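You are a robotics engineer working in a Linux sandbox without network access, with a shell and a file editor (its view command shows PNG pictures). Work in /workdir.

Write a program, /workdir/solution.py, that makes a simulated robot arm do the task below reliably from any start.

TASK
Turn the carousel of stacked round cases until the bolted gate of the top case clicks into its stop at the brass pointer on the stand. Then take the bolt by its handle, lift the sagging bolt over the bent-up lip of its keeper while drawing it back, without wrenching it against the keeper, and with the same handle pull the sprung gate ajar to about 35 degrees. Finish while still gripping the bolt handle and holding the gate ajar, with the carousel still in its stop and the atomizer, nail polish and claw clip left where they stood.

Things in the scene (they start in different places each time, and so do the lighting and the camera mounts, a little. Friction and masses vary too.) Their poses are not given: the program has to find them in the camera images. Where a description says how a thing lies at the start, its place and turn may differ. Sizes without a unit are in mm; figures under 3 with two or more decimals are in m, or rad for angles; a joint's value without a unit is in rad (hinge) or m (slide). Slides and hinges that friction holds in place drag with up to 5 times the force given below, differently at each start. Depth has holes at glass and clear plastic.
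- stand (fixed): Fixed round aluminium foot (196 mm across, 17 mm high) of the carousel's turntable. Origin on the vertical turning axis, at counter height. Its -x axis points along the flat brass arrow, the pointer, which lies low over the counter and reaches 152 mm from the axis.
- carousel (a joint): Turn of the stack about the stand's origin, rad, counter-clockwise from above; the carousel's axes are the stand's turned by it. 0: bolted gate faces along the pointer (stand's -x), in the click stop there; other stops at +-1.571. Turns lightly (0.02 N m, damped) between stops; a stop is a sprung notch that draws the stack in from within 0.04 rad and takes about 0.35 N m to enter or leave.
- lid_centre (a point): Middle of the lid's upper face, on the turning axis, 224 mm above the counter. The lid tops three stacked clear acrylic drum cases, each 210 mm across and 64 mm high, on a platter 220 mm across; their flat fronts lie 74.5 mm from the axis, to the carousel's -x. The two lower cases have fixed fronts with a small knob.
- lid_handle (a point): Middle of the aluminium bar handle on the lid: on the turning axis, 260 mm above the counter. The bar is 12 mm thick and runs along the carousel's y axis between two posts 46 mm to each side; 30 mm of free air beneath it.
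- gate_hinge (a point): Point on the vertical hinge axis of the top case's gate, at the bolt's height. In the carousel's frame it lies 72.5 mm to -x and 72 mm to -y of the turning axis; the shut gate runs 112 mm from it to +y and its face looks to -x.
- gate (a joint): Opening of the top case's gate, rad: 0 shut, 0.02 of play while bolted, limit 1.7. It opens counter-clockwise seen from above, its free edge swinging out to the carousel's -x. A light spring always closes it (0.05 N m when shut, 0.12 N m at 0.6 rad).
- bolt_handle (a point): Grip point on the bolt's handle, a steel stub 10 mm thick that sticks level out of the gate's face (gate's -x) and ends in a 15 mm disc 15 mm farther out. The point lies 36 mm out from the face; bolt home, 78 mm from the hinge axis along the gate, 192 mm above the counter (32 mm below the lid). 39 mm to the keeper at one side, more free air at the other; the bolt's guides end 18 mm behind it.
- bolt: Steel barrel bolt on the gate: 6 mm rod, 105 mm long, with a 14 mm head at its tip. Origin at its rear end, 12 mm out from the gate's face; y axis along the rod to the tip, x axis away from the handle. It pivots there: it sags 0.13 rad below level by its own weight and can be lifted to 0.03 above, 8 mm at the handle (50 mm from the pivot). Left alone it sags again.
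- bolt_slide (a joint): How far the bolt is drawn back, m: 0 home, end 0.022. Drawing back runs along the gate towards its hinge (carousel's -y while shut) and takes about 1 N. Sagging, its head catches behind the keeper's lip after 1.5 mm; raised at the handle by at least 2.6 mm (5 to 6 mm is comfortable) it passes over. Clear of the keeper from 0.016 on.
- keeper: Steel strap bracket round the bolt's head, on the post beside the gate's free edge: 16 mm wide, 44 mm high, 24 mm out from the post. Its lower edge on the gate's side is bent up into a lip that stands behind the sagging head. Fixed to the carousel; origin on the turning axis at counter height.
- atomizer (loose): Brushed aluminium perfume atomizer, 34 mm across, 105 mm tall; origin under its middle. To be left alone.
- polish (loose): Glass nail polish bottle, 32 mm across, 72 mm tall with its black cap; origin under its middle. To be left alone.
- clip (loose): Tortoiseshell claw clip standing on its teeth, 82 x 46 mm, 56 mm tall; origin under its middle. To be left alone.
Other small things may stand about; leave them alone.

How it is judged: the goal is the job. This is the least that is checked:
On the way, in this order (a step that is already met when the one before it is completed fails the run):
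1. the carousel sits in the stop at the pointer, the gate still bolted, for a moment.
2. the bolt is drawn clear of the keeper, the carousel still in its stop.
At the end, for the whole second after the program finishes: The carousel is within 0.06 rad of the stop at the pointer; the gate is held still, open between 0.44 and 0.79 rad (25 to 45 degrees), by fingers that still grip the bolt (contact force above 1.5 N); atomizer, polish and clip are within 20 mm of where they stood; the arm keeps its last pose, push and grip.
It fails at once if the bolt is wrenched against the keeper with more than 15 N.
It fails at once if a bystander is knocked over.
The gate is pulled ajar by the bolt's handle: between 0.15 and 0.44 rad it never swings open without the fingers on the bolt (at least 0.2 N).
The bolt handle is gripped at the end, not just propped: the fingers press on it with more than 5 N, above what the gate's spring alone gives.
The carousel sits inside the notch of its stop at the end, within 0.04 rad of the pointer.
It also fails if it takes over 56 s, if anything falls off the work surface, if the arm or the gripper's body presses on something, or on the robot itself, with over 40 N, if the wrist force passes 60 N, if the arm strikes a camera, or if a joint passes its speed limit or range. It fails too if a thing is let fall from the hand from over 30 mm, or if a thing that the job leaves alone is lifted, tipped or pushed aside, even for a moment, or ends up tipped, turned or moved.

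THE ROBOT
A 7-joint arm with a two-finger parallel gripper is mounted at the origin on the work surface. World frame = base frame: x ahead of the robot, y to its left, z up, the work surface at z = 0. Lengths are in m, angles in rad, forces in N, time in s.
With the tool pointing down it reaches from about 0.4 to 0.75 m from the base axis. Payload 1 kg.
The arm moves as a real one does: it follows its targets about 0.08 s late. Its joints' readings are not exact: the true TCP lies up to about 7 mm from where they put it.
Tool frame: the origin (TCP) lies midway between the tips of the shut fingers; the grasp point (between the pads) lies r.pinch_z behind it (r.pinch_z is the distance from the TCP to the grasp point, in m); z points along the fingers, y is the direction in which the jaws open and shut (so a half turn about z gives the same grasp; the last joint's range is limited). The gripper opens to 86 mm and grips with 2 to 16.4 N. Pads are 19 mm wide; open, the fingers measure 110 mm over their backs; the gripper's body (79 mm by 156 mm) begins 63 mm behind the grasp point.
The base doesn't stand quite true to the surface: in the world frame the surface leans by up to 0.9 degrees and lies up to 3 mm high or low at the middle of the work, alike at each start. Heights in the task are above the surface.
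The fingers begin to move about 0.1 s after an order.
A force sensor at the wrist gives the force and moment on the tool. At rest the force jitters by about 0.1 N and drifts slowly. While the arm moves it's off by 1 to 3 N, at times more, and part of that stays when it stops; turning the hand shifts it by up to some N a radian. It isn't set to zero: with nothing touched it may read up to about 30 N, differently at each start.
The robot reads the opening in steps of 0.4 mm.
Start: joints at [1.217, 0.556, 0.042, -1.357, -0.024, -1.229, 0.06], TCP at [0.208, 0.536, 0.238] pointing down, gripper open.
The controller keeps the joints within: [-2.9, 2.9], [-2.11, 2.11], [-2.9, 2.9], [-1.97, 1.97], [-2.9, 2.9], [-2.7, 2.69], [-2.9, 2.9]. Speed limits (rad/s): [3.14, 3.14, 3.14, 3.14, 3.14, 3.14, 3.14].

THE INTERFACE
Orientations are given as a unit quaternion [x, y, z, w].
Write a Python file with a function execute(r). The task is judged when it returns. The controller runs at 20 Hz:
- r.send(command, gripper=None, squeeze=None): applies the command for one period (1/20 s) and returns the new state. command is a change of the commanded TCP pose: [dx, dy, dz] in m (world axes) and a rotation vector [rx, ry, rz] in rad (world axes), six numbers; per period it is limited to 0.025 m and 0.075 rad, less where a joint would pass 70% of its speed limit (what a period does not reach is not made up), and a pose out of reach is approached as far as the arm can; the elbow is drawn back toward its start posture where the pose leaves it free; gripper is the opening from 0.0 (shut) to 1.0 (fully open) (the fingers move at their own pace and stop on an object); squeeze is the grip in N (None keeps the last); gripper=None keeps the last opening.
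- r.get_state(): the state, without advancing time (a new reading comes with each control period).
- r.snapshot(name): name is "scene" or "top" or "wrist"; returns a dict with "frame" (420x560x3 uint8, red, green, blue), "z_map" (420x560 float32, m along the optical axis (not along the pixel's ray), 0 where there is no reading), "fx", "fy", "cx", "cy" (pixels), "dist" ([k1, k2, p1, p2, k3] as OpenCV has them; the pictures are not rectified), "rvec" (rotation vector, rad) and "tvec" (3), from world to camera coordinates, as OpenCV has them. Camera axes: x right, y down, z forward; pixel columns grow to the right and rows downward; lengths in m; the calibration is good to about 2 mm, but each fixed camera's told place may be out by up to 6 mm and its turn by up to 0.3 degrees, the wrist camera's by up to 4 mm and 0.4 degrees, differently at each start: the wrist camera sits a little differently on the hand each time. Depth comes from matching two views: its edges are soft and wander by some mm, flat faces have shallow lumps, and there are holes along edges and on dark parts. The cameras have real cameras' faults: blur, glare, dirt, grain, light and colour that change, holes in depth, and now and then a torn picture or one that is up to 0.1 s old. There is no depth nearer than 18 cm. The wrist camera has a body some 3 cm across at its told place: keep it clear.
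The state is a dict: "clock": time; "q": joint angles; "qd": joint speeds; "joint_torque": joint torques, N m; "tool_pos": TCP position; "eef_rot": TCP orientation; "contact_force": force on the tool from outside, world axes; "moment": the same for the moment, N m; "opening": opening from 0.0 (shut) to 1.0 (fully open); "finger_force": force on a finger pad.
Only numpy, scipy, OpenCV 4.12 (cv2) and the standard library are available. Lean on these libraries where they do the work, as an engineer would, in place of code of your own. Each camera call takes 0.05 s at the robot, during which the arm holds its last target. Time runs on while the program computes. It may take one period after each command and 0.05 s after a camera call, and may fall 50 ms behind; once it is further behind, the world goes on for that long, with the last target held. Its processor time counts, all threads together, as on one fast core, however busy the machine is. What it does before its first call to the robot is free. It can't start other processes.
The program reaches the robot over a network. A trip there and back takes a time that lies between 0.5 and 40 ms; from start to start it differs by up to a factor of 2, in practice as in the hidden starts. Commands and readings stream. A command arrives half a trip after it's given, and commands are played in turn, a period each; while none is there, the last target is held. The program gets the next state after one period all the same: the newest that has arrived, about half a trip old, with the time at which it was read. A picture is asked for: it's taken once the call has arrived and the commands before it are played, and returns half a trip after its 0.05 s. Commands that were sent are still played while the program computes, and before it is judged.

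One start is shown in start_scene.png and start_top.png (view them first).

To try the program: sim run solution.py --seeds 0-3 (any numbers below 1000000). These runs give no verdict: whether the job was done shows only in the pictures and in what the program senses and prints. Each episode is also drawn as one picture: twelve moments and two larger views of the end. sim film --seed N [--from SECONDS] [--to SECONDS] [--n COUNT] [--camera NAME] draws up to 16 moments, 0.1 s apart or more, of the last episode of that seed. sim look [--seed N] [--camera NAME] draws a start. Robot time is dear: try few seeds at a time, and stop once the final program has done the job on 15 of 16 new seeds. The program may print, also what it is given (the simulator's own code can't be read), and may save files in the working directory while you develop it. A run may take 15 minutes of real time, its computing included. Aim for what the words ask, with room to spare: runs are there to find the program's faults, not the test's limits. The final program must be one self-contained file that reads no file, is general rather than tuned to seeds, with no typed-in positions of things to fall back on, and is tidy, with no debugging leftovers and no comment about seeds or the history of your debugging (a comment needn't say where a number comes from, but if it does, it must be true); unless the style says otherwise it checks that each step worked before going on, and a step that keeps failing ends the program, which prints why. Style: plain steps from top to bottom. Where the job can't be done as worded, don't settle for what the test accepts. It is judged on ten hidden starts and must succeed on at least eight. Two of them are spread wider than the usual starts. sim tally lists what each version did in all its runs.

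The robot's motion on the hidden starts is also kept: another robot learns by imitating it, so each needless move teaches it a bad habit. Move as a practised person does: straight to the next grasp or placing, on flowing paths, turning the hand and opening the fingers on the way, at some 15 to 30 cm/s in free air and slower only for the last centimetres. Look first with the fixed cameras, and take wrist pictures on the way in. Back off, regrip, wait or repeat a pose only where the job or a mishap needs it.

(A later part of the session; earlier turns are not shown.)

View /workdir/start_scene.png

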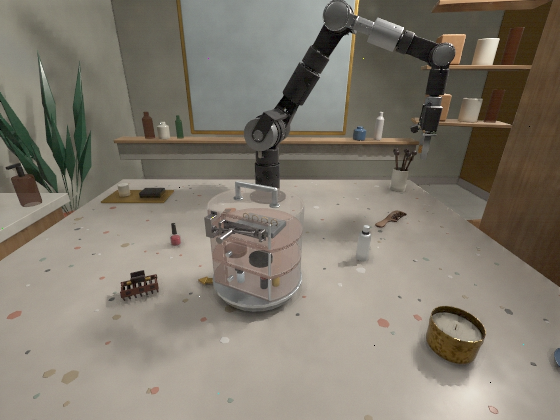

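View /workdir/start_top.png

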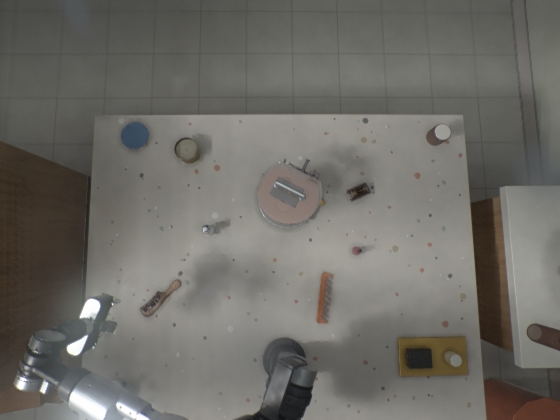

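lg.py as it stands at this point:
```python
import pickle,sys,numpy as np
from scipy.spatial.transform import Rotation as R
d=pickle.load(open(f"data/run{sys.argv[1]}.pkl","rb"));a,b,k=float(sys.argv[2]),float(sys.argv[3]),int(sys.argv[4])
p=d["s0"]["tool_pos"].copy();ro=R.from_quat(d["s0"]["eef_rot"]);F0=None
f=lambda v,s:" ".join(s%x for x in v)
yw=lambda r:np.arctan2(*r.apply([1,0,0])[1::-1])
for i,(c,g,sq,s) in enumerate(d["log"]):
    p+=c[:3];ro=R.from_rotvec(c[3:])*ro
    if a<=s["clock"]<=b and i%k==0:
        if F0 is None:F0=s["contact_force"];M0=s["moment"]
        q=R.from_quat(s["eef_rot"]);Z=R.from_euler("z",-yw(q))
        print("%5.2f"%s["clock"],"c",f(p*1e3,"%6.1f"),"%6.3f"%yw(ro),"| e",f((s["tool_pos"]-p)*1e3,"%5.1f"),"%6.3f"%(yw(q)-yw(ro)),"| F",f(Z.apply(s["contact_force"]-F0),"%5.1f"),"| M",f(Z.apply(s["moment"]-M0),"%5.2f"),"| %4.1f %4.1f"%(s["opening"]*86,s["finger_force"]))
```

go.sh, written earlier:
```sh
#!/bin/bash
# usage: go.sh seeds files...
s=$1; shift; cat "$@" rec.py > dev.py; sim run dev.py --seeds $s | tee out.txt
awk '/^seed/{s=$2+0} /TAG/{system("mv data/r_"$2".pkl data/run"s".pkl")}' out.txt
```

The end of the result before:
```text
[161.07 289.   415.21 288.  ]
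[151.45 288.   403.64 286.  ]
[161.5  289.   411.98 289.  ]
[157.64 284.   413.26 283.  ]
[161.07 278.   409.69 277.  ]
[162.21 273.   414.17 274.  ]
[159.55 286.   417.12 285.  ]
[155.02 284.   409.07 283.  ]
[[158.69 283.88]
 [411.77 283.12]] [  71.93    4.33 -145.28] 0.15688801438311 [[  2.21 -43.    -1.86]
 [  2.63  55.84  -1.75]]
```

```bash
cd /workdir; cat > solution.py <<'E'
"""Turn the carousel into its stop, lift and draw the bolt, and hold the gate ajar.

The hand points down throughout, so a pose, of the hand or of the carousel, is [x, y, z, yaw].
"""
import cv2
import numpy as np
from scipy import ndimage
from scipy.interpolate import BPoly
from scipy.optimize import least_squares
from scipy.spatial import cKDTree
from scipy.spatial.transform import Rotation

DT = 0.05
TRIES = 3
STROKE = 0.086
FIRM_GRIP = 16.4
UP = np.array([0.0, 0.0, 1.0, 0.0])
SPIN = np.array([0.0, 0.0, 0.0, 1.0])

# A point on the outline of each open fingertip as the wrist camera sees it, in the tool frame.
FINGER_MARKS = np.array([[0.0022, -0.0415, -0.0018], [0.0026, 0.0573, -0.0018]])

# Points in the carousel's own frame.
BAR = np.array([0.0, 0.0, 0.260])
HANDLE = np.array([-0.1085, 0.006, 0.192])
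HINGE = np.array([-0.0725, -0.072, 0.192])

# The metal parts that show in depth, as rounded boxes: centre, half sizes, rounding radius.
PARTS = np.array([
    [0, 0, 260, 0, 46, 0, 6],            # lid bar
    [0, 46, 242, 0, 0, 18, 5],           # its posts
    [0, -46, 242, 0, 0, 18, 5],
    [-105, 6, 192, 18.5, 0, 0, 5],       # bolt handle
    [-126, 6, 192, 0, 5, 5, 1.5],        # its disc
    [-86.5, -32, 197, 0, 12, 0, 3],      # sagging rod
    [-86.5, -7, 193.7, 0, 12, 0, 3],
    [-86.5, 18, 190.4, 0, 12, 0, 3],
    [-74.5, -15, 196.5, 1, 48, 12, 0],   # back plate
    [-84, 31, 197, 8.5, 1.5, 11, 0],     # guides
    [-84, -61, 197, 8.5, 1.5, 11, 0],
    [-86.5, 55, 193, 12, 8, 22, 0],      # keeper
]) / 1000

LIFT = 0.0055
DRAW = 0.0200
AJAR = np.radians(35)


class StepFailed(Exception):
    """A step that could not be made to work."""


# ---------------------------------------------------------------- geometry

def wrap(angle):
    return (angle + np.pi) % (2 * np.pi) - np.pi


def turned(vectors, yaw):
    c, s = np.cos(yaw), np.sin(yaw)
    return np.asarray(vectors) @ np.array([[c, s, 0], [-s, c, 0], [0, 0, 1]])


def pointing_down(yaw):
    return Rotation.from_euler("xz", [np.pi, yaw])


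def progress(seconds, ramp=7):
    """Share of a move that is done after each period, with a soft start and stop."""
    speed = np.convolve(np.ones(int(seconds / DT) + 1), np.hanning(ramp + 2)[1:-1])
    return np.cumsum(speed) / speed.sum()


# ---------------------------------------------------------------- seeing

class View:
    """One picture; `shift` moves the camera from its told place, in world axes."""

    def __init__(self, shot, shift=(0.0, 0.0, 0.0)):
        self.rgb, self.depth = shot["frame"], shot["z_map"]
        self.K = np.array([[shot["fx"], 0, shot["cx"]], [0, shot["fy"], shot["cy"]], [0, 0, 1]])
        self.dist, self.rvec = np.array(shot["dist"], float), np.array(shot["rvec"], float)
        self.R = cv2.Rodrigues(self.rvec)[0]
        self.tvec = np.array(shot["tvec"], float) - self.R @ shift
        self.eye = -self.tvec @ self.R

    def rays(self, pixels):
        xy = cv2.undistortPoints(np.array(pixels, np.float32)[:, None], self.K, self.dist)[:, 0]
        return np.c_[xy, np.ones(len(xy))] @ self.R

    def cloud(self, farthest, step=1):
        depth = self.depth[::step, ::step]
        v, u = np.nonzero((depth > 0) & (depth < farthest))
        if len(u) == 0:
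            return np.empty((0, 3))
        return self.eye + self.rays(np.c_[u, v] * step) * depth[v, u, None]

    def pixels(self, points):
        flat = cv2.projectPoints(points.reshape(-1, 3), self.rvec, self.tvec, self.K, self.dist)[0]
        return flat.reshape(points.shape[:-1] + (2,)).astype(np.float32)


def wrist_camera_error(view, state):
    """How far the wrist camera is from its told place, in tool axes.

    The open fingers are too near for depth, so they leave sharp holes in it.
    """
    tool = Rotation.from_quat(state["eef_rot"])
    marks = state["tool_pos"] + tool.apply(FINGER_MARKS)
    hole = view.depth == 0
    seen = []
    for u, v in view.pixels(marks).astype(int):
        tip = int(v - np.median(hole[v - 45:v, u - 75:u - 20].sum(axis=0)))
        widths = hole[tip + 8:tip + 29, u - 25:u + 30].sum(axis=1)
        seen.append([u - 25.5 + np.median(widths), tip + 18])
    rays = view.rays(seen)
    across = np.vstack([np.cross(np.eye(3), ray) for ray in rays])
    error = np.linalg.lstsq(across, np.cross(rays, marks - view.eye).ravel(), rcond=None)[0]
    if np.linalg.norm(error) > 0.008:       # glare has spoilt the outline: keep the told place
        return np.zeros(3)
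    return tool.inv().apply(error)


def distance_to_parts(pose, points):
    q = np.abs(turned(points - pose[:3], -pose[3])[:, None] - PARTS[:, :3]) - PARTS[:, 3:6]
    return (np.linalg.norm(np.maximum(q, 0), axis=2) + np.minimum(q.max(axis=2), 0) - PARTS[:, 6]).min(axis=1)


def fit_carousel(points, guess):
    """The carousel pose near `guess` that fits the points best, and how many of them it explains."""
    points = points[(points[:, 2] > guess[2] + 0.17) & (np.linalg.norm(points[:, :2] - guess[:2], axis=1) < 0.15)]
    step = len(points) // 500 + 1
    points = points[::step]
    points = points[distance_to_parts(guess, points) < 0.018]
    if len(points) < 20:
        return guess, 0
    fit = least_squares(lambda change: distance_to_parts(guess + change, points), np.zeros(4),
                        loss="soft_l1", f_scale=0.001, x_scale=[0.004, 0.004, 0.002, 0.03], ftol=1e-3, max_nfev=15)
    return guess + fit.x, step * int(np.sum(np.abs(fit.fun) < 0.004))


def find_carousel(view):
    """Find the lid bar by its height; the bolt's parts tell which way round the carousel is."""
    points = view.cloud(1.2)
    x, y, z = points.T
    high = points[(np.abs(z - BAR[2] - 0.002) < 0.016) & (x > 0.28) & (np.hypot(x, y) < 0.85) & (np.abs(y) < 0.45)]
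    if len(high) < 20:
        return None, 0
    crowd = cKDTree(high).query_ball_point(high, 0.055, return_length=True)
    bar = high[np.linalg.norm(high - high[crowd.argmax()], axis=1) < 0.075]
    middle = bar.mean(axis=0)
    along = np.linalg.svd(bar[:, :2] - middle[:2], full_matrices=False)[2][0]
    yaw = np.arctan2(along[1], along[0])
    fits = [fit_carousel(points, np.r_[middle - BAR, yaw + side]) for side in (-np.pi / 2, np.pi / 2)]
    return max(fits, key=lambda fit: fit[1])


def find_pointer(view, carousel):
    """The turn that brings the gate to the brass pointer, or None if no brass is in sight."""
    turns = np.radians(np.arange(-180, 180, 0.5))
    heading = (carousel[3] + np.pi + turns)[:, None]
    ring = np.dstack([np.cos(heading), np.sin(heading), 0 * heading]) * np.arange(0.118, 0.146, 0.003)[:, None]
    colour = cv2.remap(view.rgb, view.pixels(carousel[:3] + ring + [0, 0, 0.004]), None, cv2.INTER_LINEAR)
    counter = np.median(colour[colour.any(axis=2)], axis=0)
    red, green, blue = np.moveaxis(colour / counter, 2, 0)
    brass = np.maximum(np.minimum(red, green) - blue, 0) / (green + 0.1)
    score = ndimage.gaussian_filter1d(brass.mean(axis=1), 4, mode="wrap")
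    return turns[score.argmax()] if score.max() > 0.13 else None


def look_from_wrist(arm, camera_error, guess):
    """Refine the carousel's pose in a wrist picture; returns the pose and the picture."""
    for _ in range(TRIES):
        arm.hold(0.1)
        view = View(arm.r.snapshot("wrist"), arm.rotation.apply(camera_error))
        heights = view.cloud(0.7, step=10)[:, 2]
        counter = heights[np.abs(heights) < 0.025]
        if len(counter) < 50:
            continue
        pose, support = fit_carousel(view.cloud(0.33), np.r_[guess[:2], np.median(counter), guess[3]])
        if support > 600 and np.linalg.norm(pose[:3] - guess[:3]) < 0.03 and abs(pose[3] - guess[3]) < 0.2:
            return pose, view
    raise StepFailed("the wrist camera does not see the carousel where it should be")


# ---------------------------------------------------------------- moving

class Arm:
    """Follows hand poses; at low speed it trims away the gap between target and reading."""

    def __init__(self, r):
        self.r = r
        self.state = r.get_state()
        self.rotation = Rotation.from_quat(self.state["eef_rot"])
        self.target = np.r_[self.state["tool_pos"], self.rotation.as_euler("xyz")[2]]
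        self.rotation = pointing_down(self.target[3])
        self.sent = self.target[:3]
        self.recent = [self.target] * 3
        self.trim = np.zeros(3)
        self.wrenches = [np.r_[self.state["contact_force"], self.state["moment"]]] * 3
        self.zero = self.wrenches[0]

    @property
    def pose(self):
        yaw = Rotation.from_quat(self.state["eef_rot"]).as_euler("xyz")[2]
        return np.r_[self.state["tool_pos"], self.target[3] + wrap(yaw - self.target[3])]

    @property
    def gap(self):
        return self.state["opening"] * STROKE

    @property
    def force(self):
        return (np.mean(self.wrenches[1:], axis=0) - self.zero)[:3]

    @property
    def twist(self):
        return (self.wrenches[-1] - self.zero)[5]

    def tare(self):
        self.zero = np.mean(self.wrenches, axis=0)

    def pose_at(self, carousel, point, yaw):
        """The hand pose that puts the grasp point on a point given in the carousel's frame."""
        return np.r_[carousel[:3] + turned(point, carousel[3]), yaw] - self.r.pinch_z * UP

    def step(self, target, gap=None, squeeze=None, trim=True):
        position, rotation = target[:3] + self.trim, pointing_down(target[3])
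        command = np.r_[position - self.sent, (rotation * self.rotation.inv()).as_rotvec()]
        self.state = self.r.send(command, gripper=None if gap is None else gap / STROKE, squeeze=squeeze)
        self.target, self.sent, self.rotation = target, position, rotation
        self.recent = self.recent[1:] + [target]
        self.wrenches = self.wrenches[1:] + [np.r_[self.state["contact_force"], self.state["moment"]]]
        if trim and np.linalg.norm((target - self.recent[0])[:3]) < 0.012:
            due = 0.7 * self.recent[0] + 0.3 * self.recent[1]       # the arm follows late
            self.trim = np.clip(self.trim + 0.15 * (due - self.pose)[:3], -0.012, 0.012)

    def hold(self, seconds, **options):
        for _ in range(round(seconds / DT)):
            self.step(self.target, **options)

    def path(self, *poses, speed=0.25, spin=1.2, landing=0.0):
        """Targets along the Bezier curve to the last pose, slower for the last `landing` metres."""
        curve = BPoly(np.array([self.target, *poses])[:, None], [0, 1])(np.linspace(0, 1, 100))
        left = np.linalg.norm(curve[1:, :3] - curve[-1, :3], axis=1)
        speeds = np.interp(left, [0, landing], [0.04, speed]) if landing else speed
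        steps = np.diff(curve, axis=0)
        times = np.maximum(np.linalg.norm(steps[:, :3], axis=1) / speeds, np.abs(steps[:, 3]) / spin)
        times = np.r_[0, np.cumsum(times)]
        return np.transpose([np.interp(progress(times[-1]) * times[-1], times, axis) for axis in curve.T])

    def follow(self, targets, limit=np.inf, **options):
        """Play the targets; stop and return False if the force on the hand passes `limit`."""
        for target in targets:
            self.step(target, **options)
            if np.linalg.norm(self.force) > limit:
                return False
        return True

    def grasp(self, pose, gap, thickness):
        """Come down on `pose` and shut the fingers; True if they hold something of that thickness."""
        self.tare()
        if not self.follow(self.path(pose + 0.05 * UP, pose + 0.03 * UP, pose, speed=0.18, landing=0.04), 12, gap=gap):
            return False
        self.hold(0.1)
        self.hold(0.1, gap=0.0, squeeze=FIRM_GRIP)
        self.tare()
        for _ in range(20):
            self.hold(DT, trim=False)
            if self.holds(thickness):
                self.hold(DT, trim=False)
                return True
        return False

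    def holds(self, thickness):
        return self.state["finger_force"] > 8 and abs(self.gap - thickness) < 0.003

    def release(self, gap):
        self.hold(0.2, gap=gap, trim=False)


def turn_until_click(arm, turn):
    """Turn the gripped lid bar; True once the torque has risen on the stop's rim and fallen in its notch."""
    way, goal = np.sign(turn), arm.target[3] + turn
    speed = peak = 0.0
    while (left := way * (goal - arm.target[3])) > -0.22:
        speed = min(speed + 0.15, np.interp(left, [0.08, 0.3], [0.25, 0.9]))
        give = 0.00006 * (arm.force - np.clip(arm.force, -3, 3))    # yield to the turntable's bearing
        arm.step(arm.target + np.r_[give, way * speed * DT], trim=False)
        resistance = -way * arm.twist
        if np.linalg.norm(arm.force) > 30 or resistance > 1.5:
            return False
        if left < 0.2:
            peak = max(peak, resistance)
        if left < 0.08 and peak > 0.27 and resistance < peak - 0.17:
            arm.step(np.r_[arm.target[:3], arm.pose[3]], trim=False)
            return True
    return False


def bolt_pose(grip, carousel, lift, draw, swing=0.0):
    """Hand pose for a bolt, gripped at `grip`, that is lifted and drawn on a gate that is swung open."""
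    hinge = carousel[:3] + turned(HINGE, carousel[3])
    reach = grip[:3] + turned([0, -draw, lift], carousel[3]) - hinge
    return np.r_[hinge + turned(reach, swing), grip[3] + swing]


# ---------------------------------------------------------------- the job

def open_gate(r):
    # 1. Find the carousel and the pointer with the fixed cameras.
    for camera in ("scene", "scene", "top") * TRIES:
        view = View(r.snapshot(camera))
        carousel, support = find_carousel(view)
        turn = find_pointer(view, carousel) if support > 70 else None
        if turn is not None:
            break
    else:
        raise StepFailed("the fixed cameras do not show the carousel and its pointer")
    camera_error = wrist_camera_error(View(r.snapshot("wrist")), r.get_state())
    arm = Arm(r)
    print("fixed", carousel.round(4), support, round(turn, 3), "cam", (camera_error * 1e3).round(1))  #DBG

    # 2. Go over the lid bar, jaws across it, the way round that leaves the wrist room to turn.
    bearing = np.arctan2(carousel[1], carousel[0])
    facing = bearing + wrap(carousel[3] + turn + np.pi - bearing)
    carousel[3] = facing - turn - np.pi
    bar_yaw = np.pi + np.copysign(np.pi / 2, bearing - facing)
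    above = arm.pose_at(carousel, BAR, carousel[3] + bar_yaw) + 0.065 * UP
    arm.follow(arm.path(0.8 * arm.target + 0.2 * above + 0.1 * UP, above + 0.03 * UP, above, speed=0.28))

    for _ in range(TRIES):
        # 3. Grip the bar and turn the carousel until it clicks into the stop.
        carousel, _ = look_from_wrist(arm, camera_error, carousel)
        print("bar", carousel.round(4), arm.state["clock"])  #DBG
        if not arm.grasp(arm.pose_at(carousel, BAR, carousel[3] + bar_yaw), 0.036, 0.012):
            trouble = "the fingers did not close on the lid bar"
            arm.release(STROKE)
            arm.follow(arm.path(arm.pose_at(carousel, BAR, arm.target[3]) + 0.065 * UP))
            continue
        print("bar grip", (turned(arm.pose[:3] - arm.target[:3], -carousel[3]) * 1e3).round(1), turned(arm.force, -carousel[3]).round(1), arm.state["clock"])  #DBG
        clicked = turn_until_click(arm, turn)
        print("click", clicked, round(arm.pose[3] - bar_yaw - carousel[3] - turn, 3), arm.pose.round(4), arm.force.round(1), arm.state["clock"])  #DBG
        carousel[3] = arm.pose[3] - bar_yaw
        arm.release(0.036)

        # 4. Go over the bolt handle, jaws along the gate, and check that the gate faces the pointer.
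        above = arm.pose_at(carousel, HANDLE + [0.012, 0, 0.072], carousel[3] + np.pi)
        clear = arm.target + 0.055 * UP
        arm.follow(arm.path(clear, clear, above + 0.05 * UP, above))
        c0 = carousel.copy()  #DBG
        carousel, view = look_from_wrist(arm, camera_error, carousel)
        turn = find_pointer(view, carousel)
        print("bolt", carousel.round(4), (turned((carousel - c0)[:3], -c0[3]) * 1e3).round(1), round(carousel[3] - c0[3], 3), "ptr", turn, arm.state["clock"])  #DBG
        break

    # 5. Grip the bolt handle.
    ok = arm.grasp(arm.pose_at(carousel, HANDLE, carousel[3] + np.pi), 0.026, 0.010)
    print("bolt grip", ok, (turned(arm.pose[:3] - arm.target[:3], -carousel[3]) * 1e3).round(1), turned(arm.force, -carousel[3]).round(1), arm.state["clock"])  #DBG
    if not ok:
        return
    grip = np.r_[arm.pose[:3], arm.target[3]]

    # 6. Lift the bolt and draw it back.
    lifted = bolt_pose(grip, carousel, LIFT, 0)
    ok = arm.follow(arm.path(lifted, lifted, lifted, bolt_pose(grip, carousel, LIFT, DRAW), speed=0.02), 9)
    print("draw", ok, arm.state["clock"])  #DBG
    if not ok:
        return

    # 7. Swing the gate.
    ok = arm.follow([bolt_pose(grip, carousel, LIFT, DRAW - 0.002 * s, AJAR * s) for s in progress(1.3)], 9)
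    print("swing", ok, arm.state["clock"])  #DBG
    arm.hold(0.5)


def execute(r):
    try:
        open_gate(r)
    except StepFailed as failure:
        print("Stopped:", failure)
E
python3 - <<'E'
s=open('/workdir/rec.py').read()
s=s.replace('''    tag=''','''    for n in ("wrist","scene","top","scene"): q.snapshot(n)
    tag=''')
open('/workdir/rec.py','w').write(s)
E
./go.sh 1-2 solution.py
```

```text
seed 1: ran (14.47 s, 0.06 s of it while the program computed)
  peaks (forces smoothed over 0.04 s; joint_speed as a share of its limit): {'wrist_N': 5.7, 'joint_speed': 0.32}
  printed:
    fixed [ 5.5090e-01  6.2800e-02 -5.0000e-04  2.7576e+00] 996 -0.75 cam [ 1.9  4.5 -0.5]
    bar [ 5.4610e-01  6.6500e-02  1.1000e-03 -3.5164e+00] 2.775
    bar grip [ 0.6  0.8 -1.2] [2.  0.4 0.9] 4.1833
    click True -0.065 [0.5454 0.0655 0.2485 0.3801] [-1.1  0.8 -5.9] 5.8333
    bolt [ 5.4620e-01  6.5200e-02  2.1000e-03 -4.3067e+00] [-1.2  0.4  1. ] 0.026 ptr 0.017453292519943295 7.8833
    bolt grip True [ 0.7 -0.8 -1.9] [ 0.1 -1.6 -1.3] 9.2917
    draw True 10.7917
    swing True 12.4417
    TAG 345404
seed 2: ran (14.67 s, 0.05 s of it while the program computed)
  peaks (forces smoothed over 0.04 s; joint_speed as a share of its limit): {'wrist_N': 6.56, 'joint_speed': 0.33}
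  printed:
    fixed [ 5.8400e-01 -3.5000e-03 -5.0000e-04  3.0094e+00] 1020 -0.951 cam [ 3.   0.9 -1. ]
    bar [ 5.8180e-01 -3.0000e-04  8.0000e-04 -3.2671e+00] 3.0083
    bar grip [ 0.9  0.1 -1.1] [ 2.  -0.1  0.7] 4.4167
    click True 0.002 [ 0.5826 -0.0015  0.2482  0.4965] [ 3.5 -0.3 -4.7] 6.0167
    bolt [ 5.8380e-01 -1.7000e-03  2.2000e-03 -4.2289e+00] [-2.1 -1.1  1.4] -0.013 ptr -0.017453292519943295 8.0667
    bolt grip True [ 0.8 -0.7 -2. ] [ 0.3 -1.2 -1.4] 9.4833
    draw True 10.9833
    swing True 12.6333
    TAG 933507
seed 1 drawn, picture: /workdir/pics/film_12_1.png
seed 2 drawn, picture: /workdir/pics/film_12_2.png
2 run
```

```bash
cd /workdir; python3 lg.py 1 3.9 6.2 1;echo; python3 lg.py 1 8.7 13 1
```

View /workdir/pics/film_12_1.png

```text
 3.93 c  544.6   64.7  243.0  1.196 | e   1.6   1.4   6.2  0.001 | F   0.0   0.0   0.0 | M  0.00  0.00  0.00 | 35.9  0.0
 3.98 c  544.6   64.8  243.0  1.196 | e   1.6   1.1   5.9  0.001 | F   0.3  -0.2   0.2 | M  0.00 -0.01  0.02 | 33.0  0.0
 4.03 c  544.6   64.8  243.0  1.196 | e   1.5   1.0   5.7  0.001 | F  -0.0  -0.4   0.1 | M  0.00 -0.01  0.01 | 26.2  0.0
 4.08 c  544.6   64.8  243.0  1.196 | e   1.5   1.0   5.5  0.002 | F   0.1  -0.3   0.3 | M  0.00 -0.02  0.01 | 17.6  0.0
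 4.13 c  544.6   64.8  243.0  1.196 | e   0.7   1.2   5.4  0.003 | F  -0.2   1.9  -0.2 | M  0.36  0.07  0.07 | 11.8 16.2
 4.18 c  544.6   64.8  243.0  1.196 | e   0.7   1.2   5.4  0.003 | F  -0.4   1.6   2.0 | M  0.39  0.07  0.01 | 11.8 16.4
 4.23 c  544.6   64.8  243.0  1.188 | e   0.6   1.2   5.4  0.009 | F  -0.3   2.1   3.5 | M  0.50 -0.00  0.03 | 11.8 16.4
 4.28 c  544.6   64.8  243.0  1.173 | e   0.7   1.2   5.4  0.021 | F  -0.0   2.5   3.8 | M  0.53  0.02  0.10 | 11.8 16.4
 4.33 c  544.6   64.8  243.1  1.151 | e   0.6   1.2   5.3  0.033 | F  -0.4   2.5   3.9 | M  0.51  0.04  0.18 | 11.8 16.5
 4.38 c  544.6   64.8  243.1  1.121 | e   0.7   1.2   5.3  0.045 | F  -0.1   2.7   4.2 | M  0.55  0.06  0.19 | 11.8 16.5
 4.43 c  544.6   64.8  243.2  1.083 | e   0.7   1.2   5.2  0.057 | F   0.0   2.5   3.8 | M  0.56 -0.07  0.17 | 11.8 16.5
 4.48 c  544.6   64.8  243.2  1.038 | e   0.7   1.2   5.2  0.070 | F   0.4   1.4   1.7 | M  0.27 -0.06  0.19 | 11.8 16.5
 4.53 c  544.6   64.8  243.2  0.993 | e   0.8   1.1   5.2  0.075 | F   1.6   0.0  -0.6 | M  0.09 -0.25  0.22 | 11.8 16.5
 4.58 c  544.6   64.8  243.2  0.948 | e   0.8   1.2   5.2  0.076 | F   1.7  -1.5  -2.7 | M -0.17 -0.38  0.21 | 11.8 16.5
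 4.63 c  544.6   64.8  243.2  0.903 | e   0.8   1.1   5.2  0.075 | F   2.5  -1.8  -2.9 | M -0.14 -0.38  0.17 | 11.8 16.5
 4.68 c  544.6   64.8  243.2  0.858 | e   0.9   1.2   5.2  0.075 | F   1.8  -1.2  -3.4 | M -0.10 -0.37  0.16 | 11.8 16.5
 4.73 c  544.6   64.8  243.2  0.813 | e   0.9   1.1   5.1  0.075 | F   1.6  -0.7  -2.3 | M -0.08 -0.33  0.20 | 11.8 16.5
 4.78 c  544.6   64.8  243.2  0.768 | e   0.9   1.1   5.2  0.075 | F   1.1  -0.4  -2.9 | M -0.01 -0.32  0.20 | 11.8 16.5
 4.83 c  544.6   64.8  243.2  0.723 | e   1.0   1.1   5.2  0.075 | F   1.0   0.2  -2.3 | M  0.03 -0.29  0.20 | 11.8 16.5
 4.88 c  544.6   64.8  243.2  0.682 | e   1.0   1.1   5.2  0.072 | F   0.5   0.2  -2.4 | M  0.06 -0.25  0.18 | 11.8 16.5
 4.93 c  544.6   64.8  243.2  0.646 | e   1.0   1.0   5.1  0.064 | F   0.2   0.6  -2.3 | M  0.08 -0.25  0.15 | 11.8 16.5
 4.98 c  544.6   64.8  243.2  0.616 | e   1.1   1.0   5.2  0.056 | F  -0.5   0.3  -1.6 | M  0.07 -0.25  0.13 | 11.8 16.5
 5.03 c  544.6   64.8  243.2  0.590 | e   1.1   1.0   5.1  0.048 | F   0.1   0.6  -1.9 | M  0.07 -0.24  0.11 | 11.8 16.4
 5.08 c  544.6   64.8  243.2  0.568 | e   1.1   1.0   5.1  0.042 | F   0.2   1.3  -2.1 | M  0.09 -0.24  0.12 | 11.8 16.4
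 5.13 c  544.6   64.8  243.2  0.549 | e   1.1   0.9   5.1  0.037 | F   0.6   0.6  -1.9 | M  0.09 -0.24  0.11 | 11.8 16.4
 5.18 c  544.6   64.8  243.2  0.533 | e   1.1   0.9   5.1  0.032 | F   0.2   0.8  -1.8 | M  0.11 -0.24  0.12 | 11.8 16.4
 5.23 c  544.6   64.8  243.2  0.519 | e   1.1   0.9   5.2  0.033 | F   0.4   1.1  -2.2 | M  0.08 -0.24  0.26 | 11.8 16.7
 5.28 c  544.6   64.8  243.2  0.507 | e   1.1   1.0   5.2  0.032 | F  -0.1   0.5  -3.0 | M  0.05 -0.24  0.35 | 11.8 17.0
 5.33 c  544.6   64.8  243.2  0.494 | e   1.1   0.9   5.2  0.031 | F   0.1   0.6  -3.6 | M  0.04 -0.31  0.45 | 11.8 17.4
 5.38 c  544.6   64.8  243.2  0.482 | e   1.0   0.9   5.2  0.028 | F   0.3   0.4  -4.4 | M  0.06 -0.31  0.45 | 12.2 17.7
 5.43 c  544.6   64.8  243.2  0.469 | e   1.0   0.9   5.3  0.027 | F   0.8   0.2  -5.0 | M  0.06 -0.25  0.48 | 12.2 18.1
 5.48 c  544.6   64.8  243.1  0.457 | e   0.9   0.8   5.4  0.025 | F   0.1   0.8  -5.1 | M  0.06 -0.33  0.48 | 12.6 18.3
 5.53 c  544.6   64.8  242.9  0.444 | e   0.9   0.8   5.5  0.024 | F   0.3   0.4  -4.9 | M  0.09 -0.27  0.52 | 12.6 18.7
 5.58 c  544.6   64.8  242.8  0.432 | e   0.8   0.7   5.7  0.024 | F  -0.1   0.8  -5.4 | M  0.10 -0.26  0.53 | 12.9 19.1
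 5.63 c  544.6   64.8  242.7  0.419 | e   0.7   0.7   5.8  0.023 | F  -0.6   0.8  -5.3 | M  0.09 -0.28  0.52 | 12.9 19.1
 5.68 c  544.6   64.8  242.6  0.407 | e   0.7   0.7   5.9  0.021 | F  -0.5   0.8  -6.0 | M  0.11 -0.20  0.50 | 12.9 18.9
 5.73 c  544.6   64.8  242.4  0.394 | e   0.8   0.7   6.1  0.017 | F  -0.6   1.2  -5.7 | M  0.13 -0.18  0.37 | 12.6 17.5
 5.78 c  544.6   64.8  242.2  0.382 | e   0.8   0.7   6.2  0.011 | F  -0.4   1.0  -6.1 | M  0.17 -0.18  0.14 | 12.2 16.2
 5.83 c  544.6   64.8  242.2  0.393 | e   0.8   0.7   6.2 -0.013 | F  -0.6   1.1  -5.7 | M  0.20 -0.20 -0.01 | 11.8 15.9
 5.88 c  544.6   64.8  242.2  0.393 | e   0.8   0.6   6.2 -0.013 | F  -0.6   1.1  -6.0 | M  0.14 -0.19  0.00 | 11.8 15.9
 5.93 c  544.6   64.8  242.2  0.393 | e   0.8   0.7   6.2 -0.013 | F  -0.7   0.7  -5.9 | M  0.12 -0.18  0.03 | 11.8 15.9
 5.98 c  544.6   64.8  242.2  0.393 | e   1.1  -0.1   6.9 -0.011 | F  -3.7   0.2  -0.2 | M  0.03  0.09 -0.02 | 14.7  0.0
 6.03 c  544.6   64.8  242.2  0.393 | e   2.4  -1.1   8.1 -0.010 | F  -2.1  -0.4   1.6 | M  0.01 -0.00 -0.02 | 21.9  0.0
 6.08 c  544.6   64.8  242.7  0.393 | e   2.0  -1.2   6.6 -0.009 | F  -2.1  -0.5   0.6 | M  0.02  0.06 -0.02 | 29.8  0.0
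 6.13 c  544.6   65.2  244.6  0.393 | e   2.2  -0.5   3.6 -0.006 | F  -1.5   0.4  -0.7 | M  0.04  0.01 -0.02 | 33.7  0.0
 6.18 c  544.5   65.5  249.3  0.393 | e   2.7   0.2  -0.6 -0.003 | F  -1.4   0.2  -0.3 | M  0.02 -0.04 -0.02 | 35.2  0.0

 8.74 c  581.5  -37.1  176.1 -1.165 | e   1.6   0.4   9.6  0.001 | F   0.0   0.0   0.0 | M  0.00  0.00  0.00 | 25.8  0.0
 8.79 c  581.6  -37.2  175.5 -1.165 | e   1.6   0.7   8.4  0.001 | F  -0.4   0.3   0.2 | M -0.02 -0.00  0.01 | 25.8  0.0
 8.84 c  581.7  -37.2  175.3 -1.165 | e   1.5   0.7   7.6  0.001 | F  -0.0  -0.0   0.6 | M -0.00 -0.02  0.01 | 25.8  0.0
 8.89 c  581.7  -37.3  175.4 -1.165 | e   1.6   0.6   7.1  0.000 | F   0.1  -0.3   0.5 | M -0.01 -0.00  0.01 | 25.8  0.0
 8.94 c  581.7  -37.3  175.4 -1.165 | e   1.7   0.4   6.4  0.000 | F  -0.2  -0.4   0.6 | M -0.01 -0.00  0.01 | 25.8  0.0
 8.99 c  581.7  -37.3  175.6 -1.165 | e   1.6   0.4   5.6  0.000 | F  -0.3  -0.0   0.3 | M -0.01 -0.01  0.00 | 25.8  0.0
 9.04 c  581.8  -37.3  175.8 -1.165 | e   1.3   0.4   4.7 -0.000 | F  -0.1  -0.1   0.3 | M -0.02  0.00  0.00 | 25.8  0.0
 9.09 c  581.8  -37.3  176.1 -1.165 | e   1.2   0.5   3.9 -0.000 | F  -0.1  -0.1   0.4 | M -0.02 -0.01  0.01 | 25.8  0.0
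 9.14 c  581.9  -37.3  176.5 -1.165 | e   1.1   0.5   3.0 -0.000 | F  -0.2   0.1   0.6 | M -0.01 -0.01  0.00 | 23.0  0.0
 9.19 c  581.9  -37.3  176.5 -1.165 | e   1.1   0.6   2.9 -0.000 | F  -0.1   0.0   0.4 | M -0.02 -0.01  0.01 | 16.2  0.0
 9.24 c  581.9  -37.3  176.5 -1.165 | e   2.3   1.2   3.8  0.002 | F  -0.1   1.5   0.2 | M  0.19 -0.04  0.07 |  9.7 16.2
 9.29 c  581.9  -37.3  176.5 -1.165 | e   2.1   1.4   4.2  0.000 | F  -0.5   1.6  -2.2 | M  0.22 -0.14 -0.02 |  9.7 16.4
 9.34 c  581.9  -37.3  176.5 -1.165 | e   2.1   1.2   4.4  0.000 | F   0.0   2.0  -2.5 | M  0.29 -0.06 -0.00 |  9.7 16.4
 9.39 c  581.9  -37.3  176.9 -1.165 | e   2.0   1.3   4.3 -0.000 | F   0.2   2.1  -3.2 | M  0.26 -0.13  0.00 |  9.7 16.4
 9.44 c  581.9  -37.4  177.5 -1.165 | e   1.9   1.3   4.1 -0.000 | F   0.2   2.2  -3.8 | M  0.26 -0.13  0.01 |  9.7 16.4
 9.49 c  581.9  -37.3  178.3 -1.165 | e   1.9   1.2   3.9 -0.000 | F  -0.2   2.3  -4.4 | M  0.25 -0.08 -0.00 |  9.7 16.4
 9.54 c  582.0  -37.2  179.1 -1.165 | e   1.7   1.1   3.9  0.000 | F  -0.2   2.4  -4.0 | M  0.23 -0.05  0.02 |  9.7 16.4
 9.59 c  582.2  -37.0  180.0 -1.165 | e   1.4   0.8   4.2  0.000 | F  -0.1   2.5  -3.7 | M  0.26 -0.07  0.01 |  9.7 16.4
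 9.64 c  582.9  -36.6  180.5 -1.165 | e   0.5   0.4   4.7 -0.001 | F   0.4   2.3  -3.7 | M  0.25 -0.10  0.00 |  9.7 16.4
 9.69 c  583.8  -36.2  180.6 -1.165 | e  -0.7  -0.1   5.3 -0.001 | F   0.5   2.7  -3.7 | M  0.24 -0.12 -0.02 |  9.7 16.4
 9.74 c  584.9  -35.8  180.6 -1.165 | e  -2.0  -0.6   5.3 -0.002 | F   0.8   2.2  -2.7 | M  0.24 -0.20 -0.05 |  9.7 16.4
 9.79 c  586.1  -35.3  180.7 -1.165 | e  -3.2  -1.2   5.3 -0.002 | F   1.0   0.9  -3.1 | M  0.05 -0.21 -0.04 |  9.7 16.4
 9.84 c  587.4  -34.7  180.7 -1.165 | e  -4.4  -1.8   5.9 -0.002 | F   0.7  -0.6  -3.6 | M -0.25 -0.16 -0.01 |  9.7 16.4
 9.89 c  588.8  -34.0  180.7 -1.165 | e  -5.4  -2.4   6.9 -0.001 | F   0.4  -2.1  -3.6 | M -0.51 -0.06  0.05 |  9.7 16.4
 9.94 c  590.3  -33.3  180.5 -1.165 | e  -5.0  -2.2   8.1  0.000 | F  -0.3  -2.4  -4.3 | M -0.52  0.05  0.13 |  9.7 16.4
 9.99 c  591.7  -32.7  180.1 -1.165 | e  -3.7  -1.3   9.0  0.003 | F   0.0  -2.0  -6.7 | M -0.42 -0.04  0.19 |  9.7 16.5
10.04 c  592.8  -32.3  179.7 -1.165 | e  -2.4  -0.5   9.0  0.004 | F   0.6  -1.3  -3.9 | M -0.43 -0.03  0.21 |  9.7 16.6
10.09 c  593.7  -32.0  179.3 -1.165 | e  -1.3  -0.0   9.3  0.003 | F  -0.4  -1.3  -3.1 | M -0.42  0.12  0.25 |  9.7 16.6
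10.14 c  594.4  -31.7  178.9 -1.165 | e  -0.4   0.4   9.4  0.003 | F  -0.3  -1.8  -1.3 | M -0.44  0.16  0.25 |  9.7 16.6
10.19 c  594.9  -31.5  178.6 -1.165 | e   0.4   0.9   9.4  0.003 | F  -1.4  -1.4  -0.9 | M -0.38  0.17  0.25 |  9.7 16.6
10.24 c  595.5  -31.3  178.4 -1.165 | e   0.7   1.1   9.1  0.003 | F  -1.2  -1.7  -0.4 | M -0.38  0.20  0.26 |  9.7 16.7
10.29 c  596.0  -31.2  178.2 -1.165 | e   0.8   1.1   8.8  0.002 | F  -1.1  -1.5  -0.1 | M -0.35  0.24  0.28 |  9.7 16.7
10.34 c  596.6  -31.0  178.1 -1.165 | e   0.9   1.2   8.5  0.002 | F  -1.6  -1.7   0.3 | M -0.32  0.27  0.27 |  9.7 16.7
10.39 c  597.2  -30.8  178.0 -1.165 | e   0.9   1.2   8.3  0.002 | F  -2.0  -2.0   0.6 | M -0.30  0.31  0.28 |  9.7 16.7
10.44 c  597.8  -30.5  178.0 -1.165 | e   1.0   1.3   8.0  0.002 | F  -2.2  -1.9   1.4 | M -0.29  0.35  0.27 |  9.7 16.7
10.49 c  598.5  -30.3  178.0 -1.165 | e   1.1   1.4   7.7  0.002 | F  -2.5  -1.8   1.0 | M -0.27  0.38  0.29 |  9.7 16.7
10.54 c  599.1  -30.0  178.1 -1.165 | e   1.1   1.4   7.5  0.002 | F  -2.7  -2.1   1.1 | M -0.27  0.40  0.28 |  9.7 16.7
10.59 c  599.7  -29.8  178.2 -1.165 | e   1.0   1.4   7.3  0.002 | F  -3.0  -1.9   1.3 | M -0.27  0.43  0.31 |  9.7 16.7
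10.64 c  600.1  -29.7  178.3 -1.165 | e   1.1   1.5   7.1  0.001 | F  -2.9  -2.0   1.4 | M -0.26  0.44  0.30 |  9.7 16.8
10.69 c  600.4  -29.6  178.4 -1.165 | e   1.4   1.6   6.9  0.001 | F  -2.9  -1.9   1.3 | M -0.25  0.45  0.28 |  9.7 16.7
10.74 c  600.5  -29.6  178.5 -1.165 | e   1.5   1.7   6.7  0.001 | F  -3.3  -1.7   1.4 | M -0.25  0.48  0.28 |  9.7 16.7
10.79 c  600.5  -29.6  178.7 -1.165 | e   1.5   1.7   6.5  0.001 | F  -3.5  -1.9   1.6 | M -0.25  0.53  0.30 |  9.7 16.8
10.84 c  600.6  -29.7  178.8 -1.164 | e   1.5   1.7   6.3  0.000 | F  -3.8  -2.1   1.7 | M -0.26  0.56  0.30 |  9.7 16.8
10.89 c  600.8  -29.8  179.0 -1.161 | e   1.4   1.8   6.0 -0.003 | F  -4.0  -1.9   1.4 | M -0.26  0.57  0.28 |  9.7 16.7
10.94 c  601.3  -30.2  179.2 -1.152 | e   0.9   2.1   5.6 -0.011 | F  -4.3  -1.8   2.0 | M -0.23  0.62  0.27 |  9.7 16.7
10.99 c  602.1  -30.7  179.4 -1.138 | e   0.3   2.6   5.3 -0.020 | F  -4.1  -1.7   1.9 | M -0.21  0.64  0.27 |  9.7 16.7
11.04 c  603.1  -31.5  179.6 -1.119 | e  -0.1   2.9   5.2 -0.026 | F  -4.1  -2.4   2.1 | M -0.18  0.64  0.25 |  9.7 16.6
11.09 c  604.4  -32.3  179.8 -1.097 | e  -0.3   3.1   5.2 -0.031 | F  -4.3  -2.0   1.6 | M -0.14  0.70  0.27 |  9.7 16.6
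11.14 c  605.6  -33.1  180.0 -1.075 | e  -0.4   3.2   5.5 -0.034 | F  -4.6  -1.0   0.7 | M -0.12  0.74  0.26 |  9.7 16.6
11.19 c  606.9  -33.9  180.1 -1.052 | e  -0.5   3.3   5.8 -0.035 | F  -4.9  -1.1   0.9 | M -0.09  0.77  0.26 |  9.7 16.6
11.24 c  608.2  -34.7  180.2 -1.029 | e  -0.5   3.4   6.2 -0.036 | F  -5.1  -0.4   0.1 | M -0.07  0.79  0.24 |  9.7 16.6
11.29 c  609.5  -35.5  180.1 -1.007 | e  -0.5   3.6   6.6 -0.036 | F  -4.7  -0.3  -0.2 | M -0.05  0.81  0.22 |  9.7 16.5
11.34 c  610.8  -36.3  180.1 -0.984 | e  -0.5   3.6   6.8 -0.037 | F  -5.1  -0.0  -0.3 | M -0.04  0.83  0.22 |  9.7 16.5
11.39 c  612.1  -37.0  180.0 -0.962 | e  -0.5   3.8   6.7 -0.037 | F  -4.1   0.2  -0.9 | M  0.03  0.83  0.20 |  9.7 16.5
11.44 c  613.4  -37.8  179.9 -0.939 | e  -0.4   3.8   6.7 -0.037 | F  -3.9  -0.3  -0.6 | M  0.07  0.83  0.20 |  9.7 16.5
11.49 c  614.8  -38.5  179.8 -0.916 | e  -0.3   4.0   6.7 -0.037 | F  -4.2   0.2  -0.6 | M  0.12  0.84  0.18 |  9.7 16.5
11.54 c  616.1  -39.2  179.8 -0.894 | e  -0.2   4.1   6.8 -0.037 | F  -4.6  -0.2   0.1 | M  0.16  0.84  0.19 |  9.7 16.5
11.59 c  617.4  -39.8  179.7 -0.871 | e  -0.1   4.2   6.8 -0.037 | F  -4.8   0.1  -0.1 | M  0.20  0.85  0.18 |  9.7 16.4
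11.64 c  618.8  -40.5  179.7 -0.848 | e   0.0   4.4   6.8 -0.038 | F  -4.1   0.5   0.0 | M  0.25  0.85  0.16 |  9.7 16.4
11.69 c  620.1  -41.1  179.6 -0.826 | e   0.1   4.5   6.8 -0.038 | F  -4.6   0.8  -0.6 | M  0.30  0.85  0.15 |  9.7 16.4
11.74 c  621.5  -41.7  179.6 -0.803 | e   0.2   4.7   6.8 -0.038 | F  -3.7   1.2   0.3 | M  0.33  0.86  0.15 |  9.7 16.4
11.79 c  622.8  -42.3  179.6 -0.781 | e   0.1   4.6   6.8 -0.038 | F  -4.1   1.5   0.1 | M  0.32  0.84  0.13 |  9.7 16.4
11.84 c  624.2  -42.9  179.6 -0.758 | e  -0.0   4.4   6.8 -0.038 | F  -4.0   0.7   1.0 | M  0.33  0.85  0.15 |  9.7 16.4
11.89 c  625.6  -43.3  179.5 -0.735 | e  -0.2   4.1   6.8 -0.038 | F  -4.5   1.3   0.9 | M  0.32  0.86  0.15 |  9.7 16.4
11.94 c  627.1  -43.7  179.5 -0.713 | e  -0.3   3.8   6.8 -0.038 | F  -3.6   0.9   0.6 | M  0.33  0.85  0.13 |  9.7 16.4
11.99 c  628.6  -44.0  179.5 -0.690 | e  -0.4   3.6   6.8 -0.039 | F  -3.0   0.7   0.4 | M  0.34  0.84  0.14 |  9.7 16.4
12.04 c  630.1  -44.2  179.5 -0.667 | e  -0.5   3.4   6.8 -0.039 | F  -3.4   1.3   0.5 | M  0.34  0.84  0.12 |  9.7 16.4
12.09 c  631.6  -44.4  179.5 -0.645 | e  -0.5   3.2   6.8 -0.039 | F  -3.3   1.3  -0.1 | M  0.34  0.81  0.12 |  9.7 16.4
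12.14 c  633.2  -44.6  179.5 -0.622 | e  -0.6   2.9   6.8 -0.040 | F  -3.9   1.2   0.3 | M  0.36  0.80  0.10 |  9.7 16.4
12.19 c  634.6  -44.7  179.5 -0.600 | e  -0.6   2.7   6.8 -0.039 | F  -4.1   0.8   1.1 | M  0.34  0.80  0.10 |  9.7 16.4
12.24 c  635.9  -44.7  179.5 -0.581 | e  -0.4   2.4   6.8 -0.036 | F  -3.6   0.8   1.2 | M  0.35  0.78  0.11 |  9.7 16.4
12.29 c  636.9  -44.7  179.4 -0.567 | e   0.0   2.2   6.8 -0.031 | F  -3.1   0.8   1.1 | M  0.35  0.79  0.10 |  9.7 16.4
12.34 c  637.5  -44.6  179.4 -0.559 | e   0.5   2.0   6.7 -0.023 | F  -2.7   0.6   0.6 | M  0.37  0.78  0.09 |  9.7 16.4
12.39 c  637.8  -44.5  179.5 -0.555 | e   1.0   1.6   6.7 -0.014 | F  -2.7   0.6   0.8 | M  0.37  0.77  0.08 |  9.7 16.4
12.44 c  637.9  -44.3  179.5 -0.554 | e   1.4   1.2   6.7 -0.008 | F  -3.0   0.5   1.2 | M  0.36  0.77  0.07 |  9.7 16.4
12.49 c  638.0  -44.1  179.5 -0.554 | e   1.5   0.9   6.7 -0.005 | F  -3.3   0.5   1.3 | M  0.36  0.77  0.09 |  9.7 16.4
12.54 c  638.0  -43.9  179.5 -0.554 | e   1.5   0.7   6.8 -0.003 | F  -3.4   0.5   0.9 | M  0.35  0.78  0.08 |  9.7 16.4
12.59 c  638.1  -43.7  179.5 -0.554 | e   1.5   0.5   6.7 -0.003 | F  -3.5   1.0   1.1 | M  0.37  0.79  0.08 |  9.7 16.4
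12.64 c  638.1  -43.5  179.5 -0.554 | e   1.5   0.3   6.8 -0.002 | F  -3.5   0.4   1.1 | M  0.34  0.77  0.10 |  9.7 16.4
12.69 c  638.2  -43.3  179.5 -0.554 | e   1.6   0.1   6.7 -0.002 | F  -3.8   0.6   1.5 | M  0.34  0.80  0.09 |  9.7 16.4
12.74 c  638.2  -43.1  179.5 -0.554 | e   1.6  -0.1   6.7 -0.001 | F  -3.6   0.3   1.4 | M  0.35  0.81  0.11 |  9.7 16.4
12.79 c  638.2  -42.9  179.5 -0.554 | e   1.7  -0.3   6.6 -0.001 | F  -3.8   0.4   1.4 | M  0.33  0.81  0.10 |  9.7 16.4
12.84 c  638.2  -42.7  179.5 -0.554 | e   1.8  -0.5   6.6 -0.000 | F  -3.2   0.1   1.0 | M  0.24  0.75  0.13 |  9.7 16.4
12.89 c  638.2  -42.5  179.5 -0.554 | e   1.8  -0.7   6.7 -0.001 | F  -3.1   0.1   0.9 | M  0.27  0.77  0.11 |  9.7 16.4
12.94 c  638.2  -42.3  179.5 -0.554 | e   1.7  -0.9   6.7 -0.001 | F  -3.1   0.1   1.1 | M  0.27  0.75  0.11 |  9.7 16.4
```

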